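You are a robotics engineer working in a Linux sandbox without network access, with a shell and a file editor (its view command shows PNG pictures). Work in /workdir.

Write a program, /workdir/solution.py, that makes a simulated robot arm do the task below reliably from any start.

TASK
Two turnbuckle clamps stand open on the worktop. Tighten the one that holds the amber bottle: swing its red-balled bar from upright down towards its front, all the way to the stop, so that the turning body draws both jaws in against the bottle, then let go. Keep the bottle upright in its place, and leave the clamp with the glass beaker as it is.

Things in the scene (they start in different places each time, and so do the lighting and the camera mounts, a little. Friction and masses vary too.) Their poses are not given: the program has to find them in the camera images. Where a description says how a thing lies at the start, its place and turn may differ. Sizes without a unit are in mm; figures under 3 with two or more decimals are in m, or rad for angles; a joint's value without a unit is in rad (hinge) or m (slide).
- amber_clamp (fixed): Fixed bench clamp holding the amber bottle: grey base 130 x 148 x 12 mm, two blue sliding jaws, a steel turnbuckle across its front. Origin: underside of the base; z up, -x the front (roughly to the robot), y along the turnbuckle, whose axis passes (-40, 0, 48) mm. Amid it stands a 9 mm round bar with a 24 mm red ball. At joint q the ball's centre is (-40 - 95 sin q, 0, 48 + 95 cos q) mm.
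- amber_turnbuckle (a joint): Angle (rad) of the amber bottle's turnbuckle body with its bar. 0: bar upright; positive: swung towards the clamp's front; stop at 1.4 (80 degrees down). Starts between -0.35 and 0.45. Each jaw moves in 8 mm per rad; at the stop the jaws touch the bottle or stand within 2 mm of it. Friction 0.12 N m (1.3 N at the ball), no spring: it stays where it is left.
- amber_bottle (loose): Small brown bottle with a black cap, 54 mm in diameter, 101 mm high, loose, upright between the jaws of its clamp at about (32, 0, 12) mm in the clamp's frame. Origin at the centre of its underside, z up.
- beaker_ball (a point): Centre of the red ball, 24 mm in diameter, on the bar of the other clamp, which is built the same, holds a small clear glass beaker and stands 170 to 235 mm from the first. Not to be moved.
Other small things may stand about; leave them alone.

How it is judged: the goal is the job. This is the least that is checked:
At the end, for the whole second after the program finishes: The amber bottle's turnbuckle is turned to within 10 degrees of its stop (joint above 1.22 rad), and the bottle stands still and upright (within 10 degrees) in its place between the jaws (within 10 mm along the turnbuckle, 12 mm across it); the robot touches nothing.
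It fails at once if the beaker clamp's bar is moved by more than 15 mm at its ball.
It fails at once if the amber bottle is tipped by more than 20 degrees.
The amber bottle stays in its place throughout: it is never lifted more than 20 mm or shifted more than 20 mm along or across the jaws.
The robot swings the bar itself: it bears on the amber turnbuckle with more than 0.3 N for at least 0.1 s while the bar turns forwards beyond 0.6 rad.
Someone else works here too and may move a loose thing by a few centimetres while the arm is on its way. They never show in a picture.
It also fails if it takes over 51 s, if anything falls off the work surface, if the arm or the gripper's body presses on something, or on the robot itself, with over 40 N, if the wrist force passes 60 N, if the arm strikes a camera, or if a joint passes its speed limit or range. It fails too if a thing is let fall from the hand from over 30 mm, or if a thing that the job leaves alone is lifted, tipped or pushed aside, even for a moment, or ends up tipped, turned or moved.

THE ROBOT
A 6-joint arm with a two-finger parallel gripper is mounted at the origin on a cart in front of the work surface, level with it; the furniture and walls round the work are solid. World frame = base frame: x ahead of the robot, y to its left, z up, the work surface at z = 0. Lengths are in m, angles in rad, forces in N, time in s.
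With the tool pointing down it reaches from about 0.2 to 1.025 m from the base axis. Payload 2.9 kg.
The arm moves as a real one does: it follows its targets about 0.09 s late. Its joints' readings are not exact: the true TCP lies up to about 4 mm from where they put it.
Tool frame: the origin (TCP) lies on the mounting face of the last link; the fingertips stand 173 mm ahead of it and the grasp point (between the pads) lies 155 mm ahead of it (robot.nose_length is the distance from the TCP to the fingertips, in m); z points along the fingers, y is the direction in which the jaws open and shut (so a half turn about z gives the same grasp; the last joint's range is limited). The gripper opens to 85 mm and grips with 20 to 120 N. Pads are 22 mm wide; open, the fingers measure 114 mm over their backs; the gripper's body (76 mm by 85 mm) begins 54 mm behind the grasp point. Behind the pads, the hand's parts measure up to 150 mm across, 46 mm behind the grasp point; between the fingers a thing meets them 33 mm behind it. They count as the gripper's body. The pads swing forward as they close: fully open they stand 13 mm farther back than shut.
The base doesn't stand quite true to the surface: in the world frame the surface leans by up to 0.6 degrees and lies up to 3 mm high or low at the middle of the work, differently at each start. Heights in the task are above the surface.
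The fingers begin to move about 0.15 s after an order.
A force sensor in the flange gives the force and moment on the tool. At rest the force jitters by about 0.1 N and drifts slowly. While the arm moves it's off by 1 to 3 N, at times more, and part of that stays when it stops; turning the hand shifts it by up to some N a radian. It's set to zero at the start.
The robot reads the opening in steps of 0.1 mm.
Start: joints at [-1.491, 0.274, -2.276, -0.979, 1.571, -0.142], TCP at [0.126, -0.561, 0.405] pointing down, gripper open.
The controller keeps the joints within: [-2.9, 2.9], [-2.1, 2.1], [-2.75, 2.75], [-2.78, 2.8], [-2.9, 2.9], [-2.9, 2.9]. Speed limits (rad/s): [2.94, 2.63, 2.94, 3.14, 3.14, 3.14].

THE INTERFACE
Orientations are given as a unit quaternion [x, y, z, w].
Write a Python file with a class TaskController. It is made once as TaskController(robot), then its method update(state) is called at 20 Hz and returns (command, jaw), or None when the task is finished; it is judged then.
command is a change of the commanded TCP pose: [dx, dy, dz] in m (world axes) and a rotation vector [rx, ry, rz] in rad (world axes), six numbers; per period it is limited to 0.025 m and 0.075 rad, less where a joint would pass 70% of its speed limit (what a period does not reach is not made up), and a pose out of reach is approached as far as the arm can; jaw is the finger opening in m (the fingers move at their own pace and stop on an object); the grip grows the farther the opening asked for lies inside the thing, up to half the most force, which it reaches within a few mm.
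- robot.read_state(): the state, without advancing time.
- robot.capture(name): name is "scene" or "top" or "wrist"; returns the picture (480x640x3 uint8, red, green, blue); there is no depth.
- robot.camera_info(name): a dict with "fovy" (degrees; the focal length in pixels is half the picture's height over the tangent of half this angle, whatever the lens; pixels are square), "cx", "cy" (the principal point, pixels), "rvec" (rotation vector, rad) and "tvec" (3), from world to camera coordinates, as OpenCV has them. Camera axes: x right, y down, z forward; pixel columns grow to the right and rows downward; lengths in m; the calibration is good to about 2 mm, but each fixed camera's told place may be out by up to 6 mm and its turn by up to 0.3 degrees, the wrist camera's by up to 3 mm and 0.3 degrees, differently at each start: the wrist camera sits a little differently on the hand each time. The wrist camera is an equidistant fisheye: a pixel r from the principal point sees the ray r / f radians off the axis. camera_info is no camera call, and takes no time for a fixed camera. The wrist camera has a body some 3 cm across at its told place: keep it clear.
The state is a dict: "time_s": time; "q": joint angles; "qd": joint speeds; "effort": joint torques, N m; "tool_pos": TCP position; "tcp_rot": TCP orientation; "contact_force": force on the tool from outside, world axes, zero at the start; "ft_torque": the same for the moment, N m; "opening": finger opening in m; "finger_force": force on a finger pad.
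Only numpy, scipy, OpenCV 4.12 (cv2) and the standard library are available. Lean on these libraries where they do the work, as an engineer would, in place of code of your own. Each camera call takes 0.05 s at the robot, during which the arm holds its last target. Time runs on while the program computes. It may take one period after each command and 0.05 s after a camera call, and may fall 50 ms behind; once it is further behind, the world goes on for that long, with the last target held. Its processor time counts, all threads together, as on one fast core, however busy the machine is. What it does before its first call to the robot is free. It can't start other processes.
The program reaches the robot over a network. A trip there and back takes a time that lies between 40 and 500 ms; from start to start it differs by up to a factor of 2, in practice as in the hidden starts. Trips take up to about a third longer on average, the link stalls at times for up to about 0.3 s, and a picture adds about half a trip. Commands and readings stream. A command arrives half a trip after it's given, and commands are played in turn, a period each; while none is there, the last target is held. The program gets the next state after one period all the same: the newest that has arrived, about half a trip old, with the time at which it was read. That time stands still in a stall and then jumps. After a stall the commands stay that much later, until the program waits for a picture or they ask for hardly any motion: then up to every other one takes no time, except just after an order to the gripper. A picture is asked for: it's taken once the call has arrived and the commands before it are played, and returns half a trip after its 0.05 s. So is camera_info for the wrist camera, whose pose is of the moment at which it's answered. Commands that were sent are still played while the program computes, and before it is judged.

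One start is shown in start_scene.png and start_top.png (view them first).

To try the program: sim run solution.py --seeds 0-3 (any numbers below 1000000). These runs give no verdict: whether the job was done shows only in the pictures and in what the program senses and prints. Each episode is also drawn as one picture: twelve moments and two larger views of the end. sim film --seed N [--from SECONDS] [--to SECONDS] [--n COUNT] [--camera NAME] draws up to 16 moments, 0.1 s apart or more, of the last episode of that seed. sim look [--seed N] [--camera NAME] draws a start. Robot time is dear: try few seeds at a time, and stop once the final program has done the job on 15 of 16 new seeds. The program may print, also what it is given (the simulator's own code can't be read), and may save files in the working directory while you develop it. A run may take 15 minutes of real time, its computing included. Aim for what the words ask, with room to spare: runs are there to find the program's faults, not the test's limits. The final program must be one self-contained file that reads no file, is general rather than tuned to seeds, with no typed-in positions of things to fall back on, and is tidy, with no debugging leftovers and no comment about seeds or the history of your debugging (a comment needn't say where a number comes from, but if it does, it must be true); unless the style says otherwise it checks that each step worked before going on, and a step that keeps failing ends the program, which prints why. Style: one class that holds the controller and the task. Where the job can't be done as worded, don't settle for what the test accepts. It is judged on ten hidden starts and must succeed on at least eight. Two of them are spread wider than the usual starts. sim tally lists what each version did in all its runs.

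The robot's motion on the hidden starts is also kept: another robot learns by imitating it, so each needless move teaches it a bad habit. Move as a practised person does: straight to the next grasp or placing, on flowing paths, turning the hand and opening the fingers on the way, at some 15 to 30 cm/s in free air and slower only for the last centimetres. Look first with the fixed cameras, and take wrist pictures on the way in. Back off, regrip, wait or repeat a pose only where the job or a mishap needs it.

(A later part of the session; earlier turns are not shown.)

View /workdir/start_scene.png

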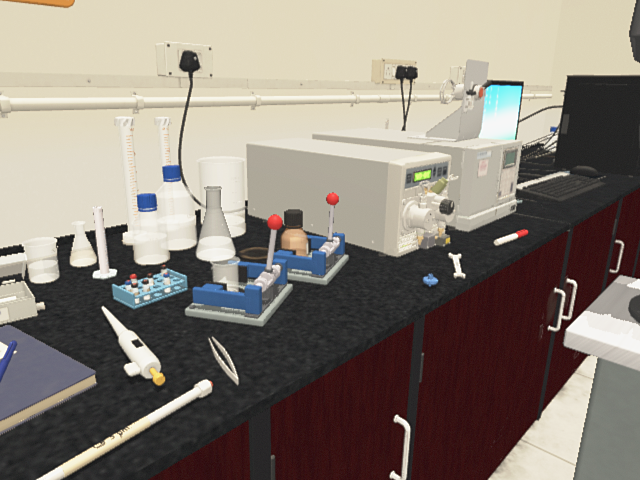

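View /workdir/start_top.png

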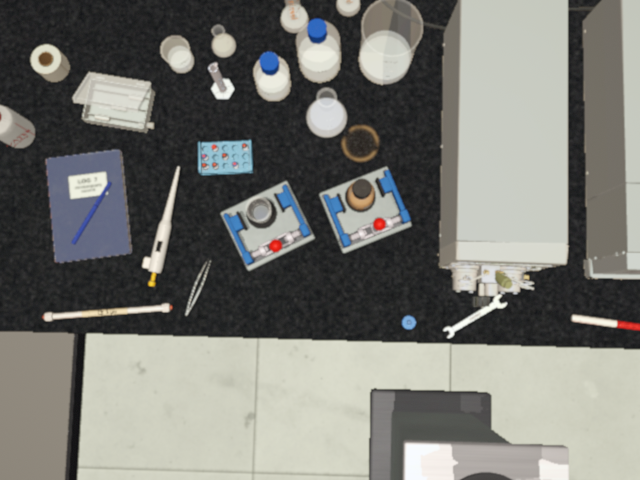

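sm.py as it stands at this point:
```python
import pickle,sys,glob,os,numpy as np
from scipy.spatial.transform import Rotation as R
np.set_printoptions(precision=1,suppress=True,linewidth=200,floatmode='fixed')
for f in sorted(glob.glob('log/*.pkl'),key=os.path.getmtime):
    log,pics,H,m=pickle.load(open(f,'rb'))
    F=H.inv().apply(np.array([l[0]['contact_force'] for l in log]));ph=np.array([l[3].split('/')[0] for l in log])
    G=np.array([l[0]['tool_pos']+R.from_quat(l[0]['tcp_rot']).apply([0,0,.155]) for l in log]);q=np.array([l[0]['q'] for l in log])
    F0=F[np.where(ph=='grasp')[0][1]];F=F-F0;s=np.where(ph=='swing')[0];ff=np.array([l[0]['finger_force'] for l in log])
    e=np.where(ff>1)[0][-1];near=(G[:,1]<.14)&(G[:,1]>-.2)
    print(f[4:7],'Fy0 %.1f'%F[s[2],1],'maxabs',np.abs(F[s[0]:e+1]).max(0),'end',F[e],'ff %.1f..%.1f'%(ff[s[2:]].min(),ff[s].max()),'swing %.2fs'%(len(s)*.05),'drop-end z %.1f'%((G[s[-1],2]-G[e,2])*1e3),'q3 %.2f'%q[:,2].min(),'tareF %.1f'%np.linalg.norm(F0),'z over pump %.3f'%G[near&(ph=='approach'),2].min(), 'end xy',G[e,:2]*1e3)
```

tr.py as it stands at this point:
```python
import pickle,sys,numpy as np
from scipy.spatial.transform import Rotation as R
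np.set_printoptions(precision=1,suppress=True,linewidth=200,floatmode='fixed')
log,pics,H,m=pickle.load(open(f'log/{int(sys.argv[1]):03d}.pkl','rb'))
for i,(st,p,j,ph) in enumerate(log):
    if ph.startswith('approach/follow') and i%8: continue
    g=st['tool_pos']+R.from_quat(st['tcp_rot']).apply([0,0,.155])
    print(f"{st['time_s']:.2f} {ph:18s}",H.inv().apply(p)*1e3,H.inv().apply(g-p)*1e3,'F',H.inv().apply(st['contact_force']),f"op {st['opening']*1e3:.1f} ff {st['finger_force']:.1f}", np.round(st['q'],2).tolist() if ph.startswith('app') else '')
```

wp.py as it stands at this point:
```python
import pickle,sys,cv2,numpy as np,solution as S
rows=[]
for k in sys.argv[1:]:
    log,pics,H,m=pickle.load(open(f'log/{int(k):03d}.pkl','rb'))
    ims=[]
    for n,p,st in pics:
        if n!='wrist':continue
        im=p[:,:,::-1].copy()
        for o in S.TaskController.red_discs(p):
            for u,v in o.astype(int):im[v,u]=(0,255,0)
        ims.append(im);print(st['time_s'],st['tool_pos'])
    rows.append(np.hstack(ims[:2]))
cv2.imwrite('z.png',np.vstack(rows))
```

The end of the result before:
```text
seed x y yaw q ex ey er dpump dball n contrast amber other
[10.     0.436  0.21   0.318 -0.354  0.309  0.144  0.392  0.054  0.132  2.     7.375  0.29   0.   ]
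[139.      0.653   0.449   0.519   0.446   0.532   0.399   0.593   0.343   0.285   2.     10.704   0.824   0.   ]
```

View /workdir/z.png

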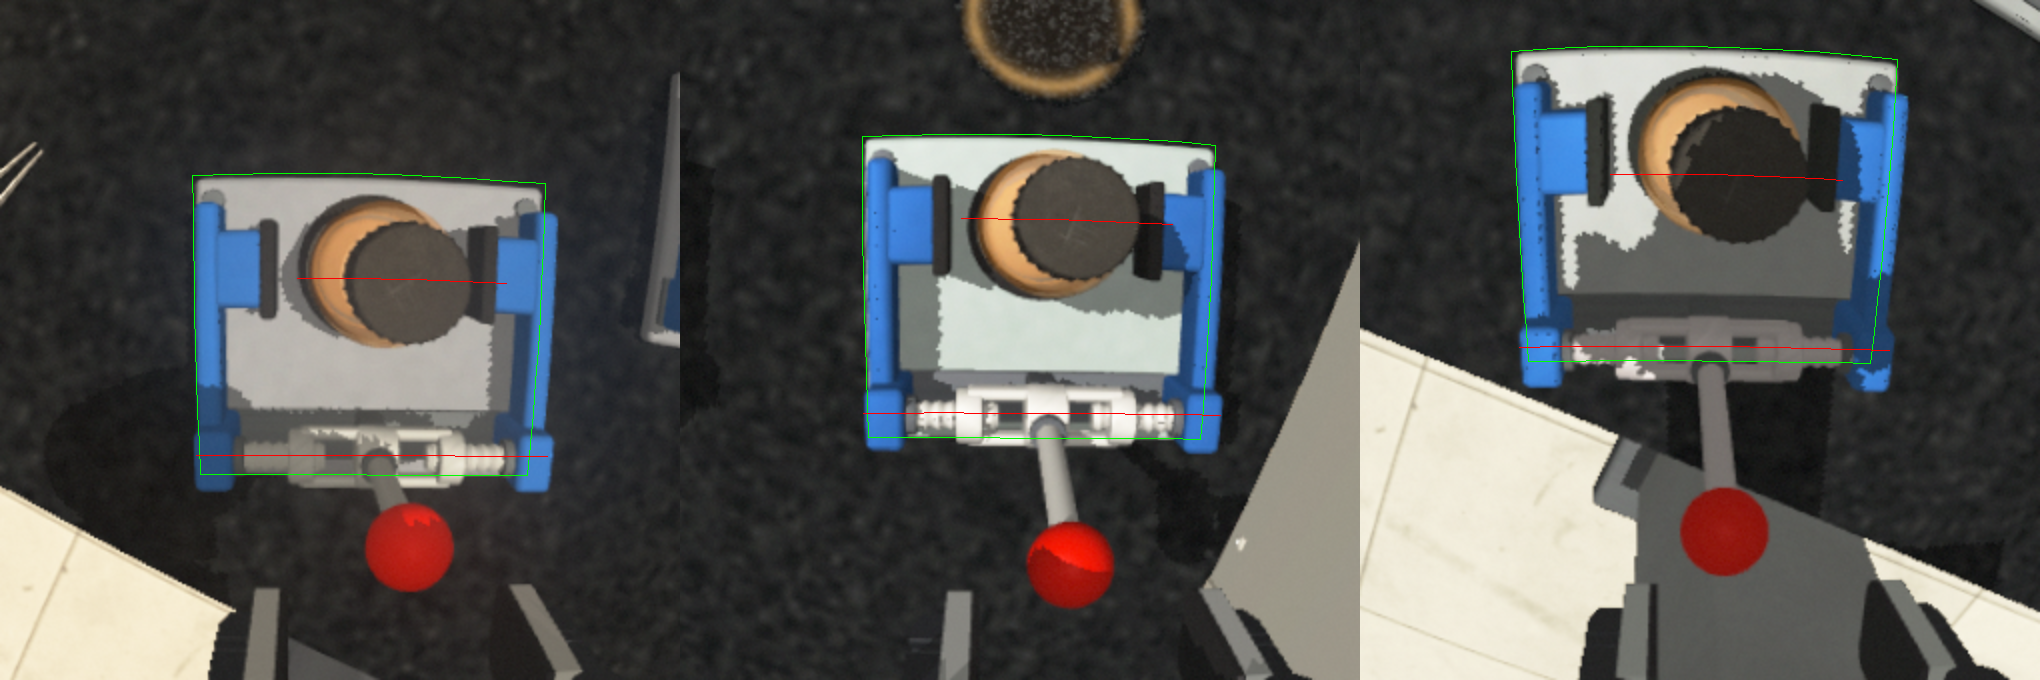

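```bash
cd /workdir; sed -i 's/\[0,0,.155\]/[0,0,.158]/' sm.py tr.py; rm log/*; cat solution.py tail.py > dev.py; sim run dev.py --seeds 97,70,125,126 | grep -v 'DBG [0-9]'; python3 sm.py
```

```text
seed 97: ran (11.77 s, 0.12 s of it while the program computed)
  peaks (forces smoothed over 0.04 s; joint_speed as a share of its limit): {'wrist_N': 20.32, 'joint_speed': 0.23}
  printed:
    DBG mount [ 0.46252875 -0.94146668 -0.14295159] -11.387132
    DBG wrist [0.61649226 0.20306102 0.14209684] [array([0.61449688, 0.20459559, 0.14077573])]
    DBG wrist [0.52060204 0.15138081 0.05195183] [array([0.51720296, 0.15095669, 0.06100077])]
    Clamp tightened: stop felt, bar seen at 1.43 rad.
    log 562
seed 70: ran (11.32 s, 0.13 s of it while the program computed)
  peaks (forces smoothed over 0.04 s; joint_speed as a share of its limit): {'wrist_N': 22.44, 'joint_speed': 0.24}
  printed:
    DBG mount [0.48491181 1.57357409 1.58488194] -11.195362
    DBG wrist [0.45387722 0.20687462 0.14118107] [array([0.453647  , 0.20006254, 0.13270004])]
    DBG wrist [0.35441474 0.14499353 0.04119453] [array([0.35079134, 0.14354785, 0.0536701 ])]
    Clamp tightened: stop felt, bar seen at 1.43 rad.
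    log 593
seed 125: ran (11.26 s, 0.12 s of it while the program computed)
  peaks (forces smoothed over 0.04 s; joint_speed as a share of its limit): {'wrist_N': 21.13, 'joint_speed': 0.23}
  printed:
    DBG mount [ 0.24056233 -1.96959185  1.04882706] -11.394565
    DBG wrist [0.5473323  0.22452328 0.13710939] [array([0.55050852, 0.22803334, 0.13402529])]
    DBG wrist [0.43153759 0.18167045 0.051985  ] [array([0.42432339, 0.18152593, 0.05548068])]
    Clamp tightened: stop felt, bar seen at 1.47 rad.
    log 140
seed 126: ran (12.09 s, 0.12 s of it while the program computed)
  peaks (forces smoothed over 0.04 s; joint_speed as a share of its limit): {'wrist_N': 25.44, 'joint_speed': 0.23}
  printed:
    DBG mount [0.92401708 0.18009804 0.70878428] -11.573039
    DBG wrist [0.44825328 0.23995913 0.14045481] [array([0.44543389, 0.24246976, 0.1374005 ])]
    DBG wrist [0.38315011 0.2040627  0.04752103] [array([0.37721934, 0.20442624, 0.05891654])]
    Clamp tightened: stop felt, bar seen at 1.43 rad.
    log 977
seed 70 drawn, picture: /workdir/pics/film_19_70.png
seed 97 drawn, picture: /workdir/pics/film_19_97.png
seed 125 drawn, picture: /workdir/pics/film_19_125.png
seed 126 drawn, picture: /workdir/pics/film_19_126.png
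4 run
140 Fy0 0.0 maxabs [10.8 16.6 16.5] end [ 0.7 12.5 16.5] ff 6.6..8.8 swing 2.10s drop-end z 3.9 q3 -2.45 tareF 3.4 z over pump 0.243 end xy [433.2 184.1]
593 Fy0 0.4 maxabs [13.2 13.8 18.5] end [ 1.8 12.8 16.5] ff 6.7..7.3 swing 2.25s drop-end z 6.2 q3 -2.58 tareF 2.4 z over pump 0.243 end xy [358.3 146.2]
562 Fy0 1.0 maxabs [10.9 12.1 16.9] end [1.4 8.0 8.0] ff 6.6..7.3 swing 2.00s drop-end z 5.3 q3 -2.45 tareF 2.7 z over pump 0.242 end xy [522.8 151.9]
977 Fy0 -12.0 maxabs [ 9.0 18.4 19.6] end [1.8 4.7 4.7] ff 6.9..8.1 swing 1.85s drop-end z 7.9 q3 -2.46 tareF 0.3 z over pump 0.245 end xy [384.6 206.9]
```

```bash
cd /workdir; python3 tr.py 593 | grep -v approach; python3 tr.py 977 | grep -E 'swing|release/w|grasp/w'; python3 wp.py 562 593 140; sim film --seed 97 --from 7 --to 10 --n 6 --camera wrist;  sim film --seed 70 --from 6 --to 10 --n 9 --camera scene
```

View /workdir/pics/film_19_97.png

View /workdir/z.png

```text
4.64 grasp/follow       [519.1 -42.5 188.2] [-0.3 -0.0  2.8] F [-2.2 -1.2 -0.6] op 45.0 ff 0.0 
4.98 grasp/follow       [518.8 -42.6 187.5] [ 1.1 -0.1  2.3] F [-2.1 -1.1  0.0] op 45.0 ff 0.0 
5.03 grasp/follow       [518.1 -42.9 186.0] [1.8 0.2 3.9] F [-2.0 -0.8  0.0] op 45.0 ff 0.0 
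5.08 grasp/follow       [516.8 -43.4 183.1] [3.2 0.9 6.8] F [-2.2 -0.6 -0.1] op 45.0 ff 0.0 
5.13 grasp/follow       [514.9 -44.2 178.9] [ 5.1  1.7 11.0] F [-2.1 -0.7 -0.3] op 45.0 ff 0.0 
5.18 grasp/follow       [512.4 -45.1 173.4] [ 7.7  2.7 16.4] F [-1.9 -0.7 -0.2] op 45.0 ff 0.0 
5.23 grasp/follow       [509.5 -46.2 167.2] [10.7  3.7 22.6] F [-1.9 -0.8  0.6] op 45.0 ff 0.0 
5.28 grasp/follow       [506.5 -47.2 160.6] [13.8  4.7 28.6] F [-1.4 -1.0 -0.0] op 45.0 ff 0.0 
5.33 grasp/follow       [503.4 -47.9 153.9] [16.5  5.4 33.6] F [-1.9 -0.9  0.1] op 45.0 ff 0.0 
5.38 grasp/follow       [500.5 -48.2 147.6] [18.3  5.6 37.0] F [-1.8  0.0  0.6] op 45.0 ff 0.0 
5.43 grasp/follow       [497.9 -48.3 142.1] [18.8  5.2 37.9] F [-1.4 -0.6  1.5] op 45.0 ff 0.0 
5.48 grasp/follow       [495.9 -48.3 137.9] [17.9  4.5 36.4] F [-2.0 -0.4 -0.4] op 45.0 ff 0.0 
5.53 grasp/follow       [494.5 -48.3 135.0] [15.9  3.8 32.6] F [-2.8  0.3 -0.4] op 45.0 ff 0.0 
5.58 grasp/follow       [493.8 -48.3 133.4] [13.1  3.1 27.1] F [-3.0 -0.7 -0.8] op 45.0 ff 0.0 
5.63 grasp/follow       [493.5 -48.3 132.8] [ 9.8  2.6 20.7] F [-1.6  0.6 -0.4] op 45.0 ff 0.0 
5.68 grasp/follow       [493.4 -48.3 132.7] [ 6.4  2.5 14.0] F [-1.4 -0.7  1.0] op 45.0 ff 0.0 
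5.73 grasp/wait_for     [493.4 -48.3 132.7] [3.2 2.6 8.0] F [-0.8 -0.8  0.3] op 45.0 ff 0.0 
5.78 grasp/wait_for     [493.4 -48.3 132.7] [0.7 2.7 3.3] F [-1.6 -0.9 -1.1] op 45.0 ff 0.0 
5.82 grasp/wait_for     [493.4 -48.3 132.7] [-0.6  2.6  1.0] F [-1.5 -0.3 -1.1] op 45.0 ff 0.0 
5.82 grasp/wait_for     [493.4 -48.3 132.7] [-0.6  2.6  1.0] F [-1.5 -0.3 -1.1] op 45.0 ff 0.0 
5.93 grasp/wait_for     [493.4 -48.3 132.7] [-1.3  1.6 -1.4] F [-1.7 -0.9 -0.2] op 40.2 ff 0.0 
5.98 grasp/wait_for     [493.4 -48.3 132.7] [-1.1  1.2 -1.3] F [-1.8 -0.7 -0.2] op 32.9 ff 0.0 
6.03 grasp/wait_for     [493.4 -48.3 132.7] [-1.1  1.0 -1.2] F [-1.9 -1.3 -0.0] op 25.5 ff 0.7 
6.08 swing              [493.3 -48.3 132.7] [-1.0  0.1 -1.1] F [-0.5 -3.3  0.1] op 23.2 ff 6.1 
6.13 swing              [492.5 -48.3 132.9] [-0.2  0.0 -1.3] F [-0.9 -0.8  0.8] op 23.2 ff 6.8 
6.18 swing              [490.4 -48.3 133.3] [ 1.9  0.0 -1.7] F [-0.8 -0.7  0.8] op 23.2 ff 6.8 
6.23 swing              [486.8 -48.3 133.8] [ 5.6  0.0 -2.2] F [-1.0 -0.8  0.5] op 23.2 ff 6.8 
6.28 swing              [481.9 -48.3 134.3] [10.5  0.0 -2.7] F [-0.6 -0.9  0.9] op 23.2 ff 6.8 
6.33 swing              [476.2 -48.3 134.5] [16.2  0.0 -2.9] F [-0.7 -0.8  0.9] op 23.2 ff 6.8 
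6.38 swing              [470.3 -48.3 134.4] [22.0  0.0 -2.8] F [-0.5 -0.9  0.8] op 23.2 ff 6.8 
6.43 swing              [464.5 -48.3 133.9] [27.9  0.1 -2.4] F [-0.9 -0.8  0.8] op 23.2 ff 6.8 
6.48 swing              [458.7 -48.3 133.1] [33.7 -0.0 -1.5] F [-0.7  0.6  0.4] op 23.2 ff 6.8 
6.53 swing              [453.0 -48.3 131.9] [39.1 -0.3 -0.1] F [-1.7  5.4 -6.0] op 23.2 ff 6.9 
6.58 swing              [447.3 -48.2 130.4] [42.7 -0.4  1.8] F [-1.1  7.3 -6.6] op 23.2 ff 7.0 
6.63 swing              [441.8 -48.1 128.5] [44.3 -0.4  4.2] F [ 0.1  5.0 -0.8] op 23.2 ff 7.0 
6.68 swing              [436.4 -48.1 126.3] [44.5 -0.3  7.0] F [-0.1  2.9  0.0] op 23.2 ff 6.9 
6.72 swing              [431.1 -48.1 123.8] [44.8 -0.2  9.9] F [-0.2 -0.1 -1.3] op 23.2 ff 6.8 
6.78 swing              [426.0 -48.1 120.9] [42.5 -0.1 12.8] F [-0.9 -2.5 -2.7] op 23.2 ff 6.8 
6.83 swing              [421.1 -48.1 117.8] [41.3 -0.1 15.5] F [-1.1 -1.5 -1.9] op 23.2 ff 6.8 
6.88 swing              [416.4 -48.1 114.3] [40.3 -0.1 18.2] F [-1.4 -0.6  1.2] op 23.2 ff 6.9 
6.93 swing              [411.9 -48.1 110.6] [39.3 -0.1 20.8] F [-1.2 -0.5  4.5] op 23.2 ff 7.0 
6.98 swing              [407.6 -48.1 106.5] [38.3 -0.2 23.3] F [-1.8 -0.1  7.9] op 23.2 ff 7.1 
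7.03 swing              [403.6 -48.1 102.3] [36.9 -0.2 25.6] F [-3.3 -0.7 10.2] op 23.2 ff 7.2 
7.08 swing              [399.9 -48.1  97.8] [35.4 -0.2 27.8] F [-3.4 -0.1  8.6] op 23.2 ff 7.1 
7.13 swing              [396.4 -48.1  93.0] [33.9 -0.1 30.5] F [ 2.3 -0.6 -4.6] op 23.2 ff 6.8 
7.18 swing              [393.3 -48.1  88.1] [32.6 -0.1 33.6] F [ 4.8  0.4 -9.0] op 23.2 ff 6.7 
7.23 swing              [390.5 -48.1  83.0] [31.4 -0.2 36.8] F [ 4.5  0.5 -7.9] op 23.2 ff 6.7 
7.28 swing              [388.0 -48.1  77.7] [29.9 -0.3 39.4] F [0.2 2.2 0.7] op 23.2 ff 7.0 
7.33 swing              [385.8 -48.0  72.3] [27.8 -0.4 41.2] F [-7.1  4.4 10.0] op 23.2 ff 7.3 
7.38 swing              [383.9 -48.0  66.8] [25.3 -0.4 42.5] F [-8.3  4.3 10.7] op 23.2 ff 7.3 
7.43 swing              [382.6 -47.9  61.9] [22.4 -0.4 42.7] F [-10.0   4.4  10.2] op 23.2 ff 7.3 
7.48 swing              [381.8 -47.9  58.0] [19.5 -0.5 41.7] F [-10.8   3.8   8.8] op 23.2 ff 7.2 
7.53 swing              [381.3 -47.8  55.4] [16.5 -0.5 39.3] F [-11.4   3.1   7.5] op 23.2 ff 7.2 
7.58 swing              [381.0 -47.8  53.8] [14.1 -0.5 36.6] F [-11.1   3.1   6.7] op 23.2 ff 7.2 
7.63 swing              [380.9 -47.8  52.9] [11.0 -0.5 31.3] F [-11.8   2.9   7.2] op 23.2 ff 7.2 
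7.68 swing              [380.8 -47.7  52.0] [ 8.7 -0.5 26.7] F [-11.8   3.6   6.6] op 23.2 ff 7.1 
7.73 swing              [380.6 -47.7  51.1] [ 6.7 -0.5 22.0] F [-11.5   2.7   5.5] op 23.2 ff 7.1 
7.78 swing              [380.5 -47.7  50.2] [ 4.9 -0.5 17.5] F [-9.9  1.3  3.6] op 23.2 ff 7.0 
7.83 swing              [380.4 -47.7  49.3] [ 3.5 -0.4 13.4] F [-7.0 -0.4  3.9] op 23.2 ff 7.0 
7.88 swing              [380.4 -47.7  48.4] [ 2.6 -0.3 10.5] F [-6.2 -1.9  2.0] op 23.2 ff 7.0 
7.93 swing              [380.3 -47.7  47.5] [ 2.1 -0.3  8.8] F [-7.3 -1.3  2.7] op 23.2 ff 7.0 
7.98 swing              [380.2 -47.7  46.6] [ 2.0 -0.3  8.2] F [-9.5 -0.2  2.9] op 23.2 ff 7.0 
8.03 swing              [380.1 -47.7  45.7] [ 2.0 -0.4  8.3] F [-12.5   0.2   3.2] op 23.2 ff 6.9 
8.08 swing              [380.1 -47.6  44.8] [ 2.1 -0.4  8.8] F [-14.1   0.4   3.5] op 23.2 ff 6.9 
8.13 swing              [380.0 -47.6  43.9] [ 2.2 -0.4  9.2] F [-14.6   0.9   3.6] op 23.2 ff 6.9 
8.18 swing              [380.0 -47.6  43.0] [ 2.2 -0.4  9.4] F [-15.3   0.3   3.5] op 23.2 ff 6.9 
8.23 swing              [380.0 -47.6  42.1] [ 2.1 -0.4  9.5] F [-14.7  -0.3   4.0] op 23.2 ff 6.9 
8.28 swing              [380.0 -47.6  41.2] [ 2.4 -0.5  9.7] F [-11.5   1.8  11.9] op 23.2 ff 7.3 
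8.33 release/wait_for   [380.0 -47.6  41.2] [ 2.9 -0.6  9.0] F [-9.6  4.9 13.7] op 23.2 ff 7.5 
8.38 release/wait_for   [380.0 -47.6  41.2] [ 3.2 -0.7  8.2] F [-7.2  7.1 15.6] op 23.2 ff 7.8 
8.43 release/wait_for   [380.0 -47.6  41.2] [ 3.4 -0.7  7.4] F [-6.6  8.6 16.9] op 23.2 ff 8.1 
8.48 release/wait_for   [380.0 -47.6  41.2] [ 3.6 -0.8  6.6] F [-5.5  9.8 16.7] op 23.2 ff 8.3 
8.53 release/wait_for   [380.0 -47.6  41.2] [ 3.8 -0.8  5.8] F [-4.8 10.8 17.1] op 23.2 ff 8.5 
8.58 release/wait_for   [380.0 -47.6  41.2] [ 4.0 -0.8  4.9] F [-4.5 11.9 18.2] op 23.2 ff 8.8 
8.63 release/wait_for   [380.0 -47.6  41.2] [ 4.1 -0.9  4.1] F [-3.3 12.7 18.6] op 23.2 ff 9.0 
8.68 release/wait_for   [380.0 -47.6  41.2] [ 4.0 -0.9  3.5] F [-0.3 11.7 16.5] op 23.2 ff 8.8 
8.73 release/wait_for   [380.0 -47.6  41.2] [ 3.8 -0.9  3.3] F [-1.7  1.1  1.0] op 24.6 ff 0.9 
8.78 release/follow     [380.0 -47.6  41.3] [ 3.8 -0.9  3.2] F [-2.7 -1.2  0.0] op 31.6 ff 0.0 
8.83 release/follow     [380.3 -47.6  41.9] [ 3.5 -0.9  2.6] F [-2.3 -1.0  0.0] op 35.8 ff 0.0 
8.88 release/follow     [381.0 -47.6  43.4] [ 2.7 -0.9  0.9] F [-2.1 -1.1  0.3] op 36.1 ff 0.0 
8.93 release/follow     [382.3 -47.6  46.2] [ 0.7 -0.7 -2.2] F [-2.2 -0.8  0.8] op 36.1 ff 0.0 
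8.98 release/follow     [384.3 -47.6  50.3] [-2.0 -0.5 -6.9] F [-2.4 -1.0  0.6] op 36.1 ff 0.0 
9.03 release/follow     [386.7 -47.6  55.6] [ -5.3  -0.5 -12.7] F [-1.7 -0.8  0.8] op 36.1 ff 0.0 
9.08 release/follow     [389.6 -47.6  61.6] [ -8.6  -0.4 -19.1] F [-2.1 -0.8  0.4] op 36.1 ff 0.0 
9.13 release/follow     [392.5 -47.6  67.9] [-11.7  -0.4 -25.6] F [-2.1 -0.5  0.3] op 36.1 ff 0.0 
9.18 release/follow     [395.3 -47.6  73.9] [-14.6  -0.4 -31.6] F [-1.5 -0.5  0.8] op 36.1 ff 0.0 
9.23 release/follow     [397.8 -47.6  79.1] [-18.7   0.1 -37.6] F [-1.5  0.2 -0.3] op 36.1 ff 0.0 
9.28 release/follow     [399.7 -47.6  83.2] [-23.8   1.0 -42.1] F [-3.2 -0.1 -2.0] op 36.1 ff 0.0 
9.33 release/follow     [401.1 -47.6  86.0] [-26.6   1.4 -43.2] F [-3.9  0.6 -1.4] op 36.1 ff 0.0 
9.38 release/follow     [401.8 -47.6  87.6] [-26.3   1.1 -40.8] F [-3.3  0.1 -0.7] op 36.1 ff 0.0 
9.43 release/follow     [402.1 -47.6  88.2] [-23.7   0.3 -35.6] F [-2.9 -0.9 -0.4] op 36.1 ff 0.0 
9.48 release/follow     [402.1 -47.6  88.2] [-19.6  -0.5 -28.8] F [-2.5  0.3 -0.3] op 36.1 ff 0.0 
9.53 release/hold       [402.1 -47.6  88.2] [-15.2  -1.2 -21.7] F [-2.2  0.0  0.6] op 36.1 ff 0.0 
9.58 release/hold       [402.1 -47.6  88.2] [-11.2  -1.8 -15.0] F [-3.1 -0.1  0.9] op 36.1 ff 0.0 
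9.63                    [402.1 -47.6  88.2] [-7.9 -2.2 -9.4] F [-2.0 -1.0  0.5] op 36.1 ff 0.0 
6.03 grasp/wait_for     [507.1  -8.4 137.4] [23.6 -3.4 45.2] F [1.6 0.8 0.2] op 45.0 ff 0.0 
6.03 grasp/wait_for     [507.1  -8.4 137.4] [23.6 -3.4 45.2] F [1.6 0.8 0.2] op 45.0 ff 0.0 
6.32 grasp/wait_for     [507.1  -8.4 137.4] [ 3.6 -0.4 11.9] F [-0.6  0.9 -1.4] op 45.0 ff 0.0 
6.37 grasp/wait_for     [507.1  -8.4 137.4] [ 3.9 -0.2 12.0] F [ 0.4  0.7 -0.0] op 45.0 ff 0.0 
6.42 grasp/wait_for     [507.1  -8.4 137.4] [ 4.1 -0.2 12.1] F [ 0.6  0.3 -0.3] op 45.0 ff 0.0 
6.47 grasp/wait_for     [507.1  -8.4 137.4] [ 4.8 -0.3 12.4] F [-0.7  1.0 -1.7] op 45.0 ff 0.0 
6.52 grasp/wait_for     [507.1  -8.4 137.4] [ 7.8 -0.8 13.3] F [1.1 1.1 1.3] op 45.0 ff 0.0 
6.57 grasp/wait_for     [507.1  -8.4 137.4] [ 9.0 -1.0 12.2] F [1.6 0.7 2.6] op 45.0 ff 0.0 
6.62 grasp/wait_for     [507.1  -8.4 137.4] [ 6.6 -0.6  8.3] F [0.4 1.0 1.0] op 45.0 ff 0.0 
6.67 grasp/wait_for     [507.1  -8.4 137.4] [2.7 0.0 3.8] F [ 0.2  1.0 -0.5] op 45.0 ff 0.0 
6.72 grasp/wait_for     [507.1  -8.4 137.4] [-0.4  0.5  0.5] F [ 0.2  0.9 -0.2] op 43.7 ff 0.0 
6.77 grasp/wait_for     [507.1  -8.4 137.4] [-1.5  0.6 -0.9] F [ 0.0  0.9 -0.9] op 36.7 ff 0.0 
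6.82 grasp/wait_for     [507.1  -8.4 137.4] [-1.4  0.6 -1.0] F [0.0 0.5 0.2] op 29.2 ff 0.0 
6.87 swing              [507.0  -8.5 137.4] [-1.1  0.6 -0.9] F [ -0.3 -10.1   2.5] op 23.5 ff 5.0 
6.92 swing              [506.2  -8.7 137.2] [-0.2  0.7 -0.7] F [ -1.4 -11.7   2.9] op 23.2 ff 7.6 
6.97 swing              [504.1  -8.8 136.6] [ 1.9  0.8 -0.1] F [ -1.6 -11.7   2.9] op 23.2 ff 7.7 
7.02 swing              [500.5  -8.9 135.6] [5.4 1.0 0.9] F [ -1.2 -11.8   2.5] op 23.2 ff 7.7 
7.07 swing              [495.8  -9.0 134.0] [10.1  1.1  2.6] F [ -1.7 -11.8   3.0] op 23.2 ff 7.7 
7.12 swing              [490.5  -9.1 131.8] [15.4  1.2  4.7] F [ -1.6 -11.6   2.8] op 23.2 ff 7.7 
7.17 swing              [485.2  -9.3 129.3] [20.7  1.3  7.2] F [ -1.2 -11.9   2.6] op 23.2 ff 7.7 
7.22 swing              [480.1  -9.4 126.4] [25.8  1.4 10.1] F [ -1.3 -11.9   2.9] op 23.2 ff 7.7 
7.27 swing              [475.2  -9.5 123.3] [30.8  1.5 13.3] F [ -1.5 -12.1   2.7] op 23.2 ff 7.7 
7.32 swing              [470.4  -9.6 119.8] [35.5  1.7 16.7] F [ -1.2 -11.9   2.8] op 23.2 ff 7.7 
7.37 swing              [465.9  -9.8 116.1] [40.0  1.8 20.5] F [ -1.4 -11.8   2.8] op 23.2 ff 7.7 
7.42 swing              [461.7  -9.9 112.1] [44.6  1.9 24.6] F [ -0.3 -11.1  -0.5] op 23.2 ff 7.4 
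7.47 swing              [457.7 -10.0 107.8] [48.7  2.0 28.8] F [  1.3 -10.3   3.0] op 23.2 ff 7.6 
7.52 swing              [453.9 -10.1 103.3] [51.0  2.1 32.4] F [ -0.3 -11.1  14.8] op 23.2 ff 8.1 
7.57 swing              [450.5 -10.2  98.6] [50.7  2.1 34.9] F [-1.2 -9.6 12.9] op 23.2 ff 7.8 
7.62 swing              [447.3 -10.3  93.6] [48.2  2.2 37.1] F [-2.8 -9.7 12.2] op 23.2 ff 7.9 
7.67 swing              [444.5 -10.4  88.5] [44.6  2.4 39.1] F [ -1.0 -10.6   9.4] op 23.2 ff 7.9 
7.72 swing              [442.0 -10.5  83.2] [40.9  2.5 41.3] F [  0.8 -11.7   4.1] op 23.2 ff 7.9 
7.77 swing              [439.8 -10.6  77.8] [37.6  2.6 43.9] F [  5.9 -11.3  -4.7] op 23.2 ff 7.7 
7.82 swing              [438.0 -10.8  72.3] [35.1  2.7 47.1] F [  7.9 -11.3  -8.1] op 23.2 ff 7.5 
7.87 swing              [436.6 -10.8  67.4] [32.8  2.7 50.2] F [ 8.8 -9.2 -8.3] op 23.2 ff 7.2 
7.92 swing              [435.8 -10.9  63.5] [30.2  2.6 51.8] F [ 8.2 -6.0 -7.2] op 23.2 ff 7.1 
7.97 swing              [435.3 -11.0  60.8] [27.2  2.7 51.2] F [ 1.7 -5.9  1.8] op 23.2 ff 7.2 
8.02 swing              [435.0 -11.0  59.2] [23.4  2.6 48.6] F [-3.4 -3.8  6.9] op 23.2 ff 7.1 
8.07 swing              [434.9 -11.1  58.3] [19.5  2.6 44.7] F [-6.0 -4.7  7.7] op 23.2 ff 7.1 
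8.12 swing              [434.7 -11.1  57.4] [15.9  2.7 40.5] F [-6.5 -5.1  7.2] op 23.2 ff 7.1 
8.17 swing              [434.6 -11.2  56.5] [12.8  2.6 36.1] F [-6.7 -4.5  6.5] op 23.2 ff 7.1 
8.22 swing              [434.5 -11.2  55.6] [10.0  2.6 31.6] F [-8.3 -3.3  6.3] op 23.2 ff 7.0 
8.27 swing              [434.4 -11.2  54.7] [ 7.7  2.6 27.0] F [-8.3 -3.0  5.5] op 23.2 ff 7.0 
8.32 swing              [434.3 -11.3  53.8] [ 5.6  2.6 22.3] F [-6.6 -3.7  4.1] op 23.2 ff 6.9 
8.37 swing              [434.3 -11.3  52.9] [ 3.8  2.7 17.8] F [-4.5 -2.9  2.6] op 23.2 ff 6.9 
8.42 swing              [434.2 -11.3  52.0] [ 2.4  2.7 13.8] F [-1.5 -2.3  2.8] op 23.2 ff 7.0 
8.47 swing              [434.1 -11.4  51.1] [ 1.5  2.7 10.9] F [-0.7 -2.6  1.0] op 23.2 ff 6.9 
8.52 swing              [434.1 -11.4  50.2] [1.1 2.5 9.2] F [-2.3  0.7  1.5] op 23.2 ff 6.9 
8.57 swing              [434.0 -11.3  49.3] [0.9 2.4 8.8] F [-5.3  3.5  1.9] op 23.2 ff 6.9 
8.62 swing              [434.0 -11.3  48.4] [0.9 2.2 9.1] F [-8.2  7.2  3.6] op 23.2 ff 7.2 
8.67 swing              [434.0 -11.2  47.5] [1.0 2.0 9.7] F [-8.9  9.5  7.9] op 23.2 ff 7.5 
8.72 release/wait_for   [434.0 -11.2  47.5] [1.2 2.0 9.4] F [-9.0 10.8 10.9] op 23.2 ff 7.8 
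8.77 release/wait_for   [434.0 -11.2  47.5] [1.5 1.9 8.9] F [-7.5 11.9 13.0] op 23.2 ff 8.1 
8.82 release/wait_for   [434.0 -11.2  47.5] [1.8 1.9 8.3] F [-5.9 13.4 14.6] op 23.2 ff 8.4 
8.87 release/wait_for   [434.0 -11.2  47.5] [2.1 1.9 7.5] F [-4.4 15.3 15.8] op 23.2 ff 8.7 
8.92 release/wait_for   [434.0 -11.2  47.5] [2.3 1.8 6.8] F [-3.2 16.2 16.3] op 23.2 ff 9.0 
8.97 release/wait_for   [434.0 -11.2  47.5] [2.5 1.8 5.9] F [-0.8 16.4 16.4] op 23.2 ff 9.2 
9.02 release/wait_for   [434.0 -11.2  47.5] [2.7 1.8 5.1] F [-0.9 17.6 17.9] op 23.2 ff 9.5 
9.07 release/wait_for   [434.0 -11.2  47.5] [2.8 1.8 4.3] F [-0.7 17.9 18.3] op 23.2 ff 9.7 
9.12 release/wait_for   [434.0 -11.2  47.5] [2.9 1.8 3.4] F [-0.8 18.7 18.3] op 23.2 ff 9.8 
9.17 release/wait_for   [434.0 -11.2  47.5] [2.9 1.8 2.6] F [ 0.6 18.5 19.5] op 23.2 ff 9.9 
9.22 release/wait_for   [434.0 -11.2  47.5] [2.8 1.8 2.0] F [ 2.0 17.8 19.5] op 23.2 ff 9.8 
9.27 release/wait_for   [434.0 -11.2  47.5] [2.7 1.7 1.8] F [1.6 5.0 4.7] op 24.6 ff 2.3 
0.9833 [ 0.12645341 -0.5607369   0.40418661]
5.5 [0.69352199 0.24677438 0.33332567]
10.3583 [0.59796783 0.19384524 0.24016971]
0.725 [ 0.12645919 -0.56072462  0.40418781]
4.9333 [0.53201688 0.25098951 0.33300259]
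9.95 [0.43101202 0.18707417 0.22930779]
0.7333 [ 0.12644957 -0.56073908  0.40420878]
5.1167 [0.63049662 0.25591151 0.32871669]
9.875 [0.51446205 0.21084612 0.2398153 ]
picture: /workdir/pics/part_0_97.png
picture: /workdir/pics/part_1_70.png
```

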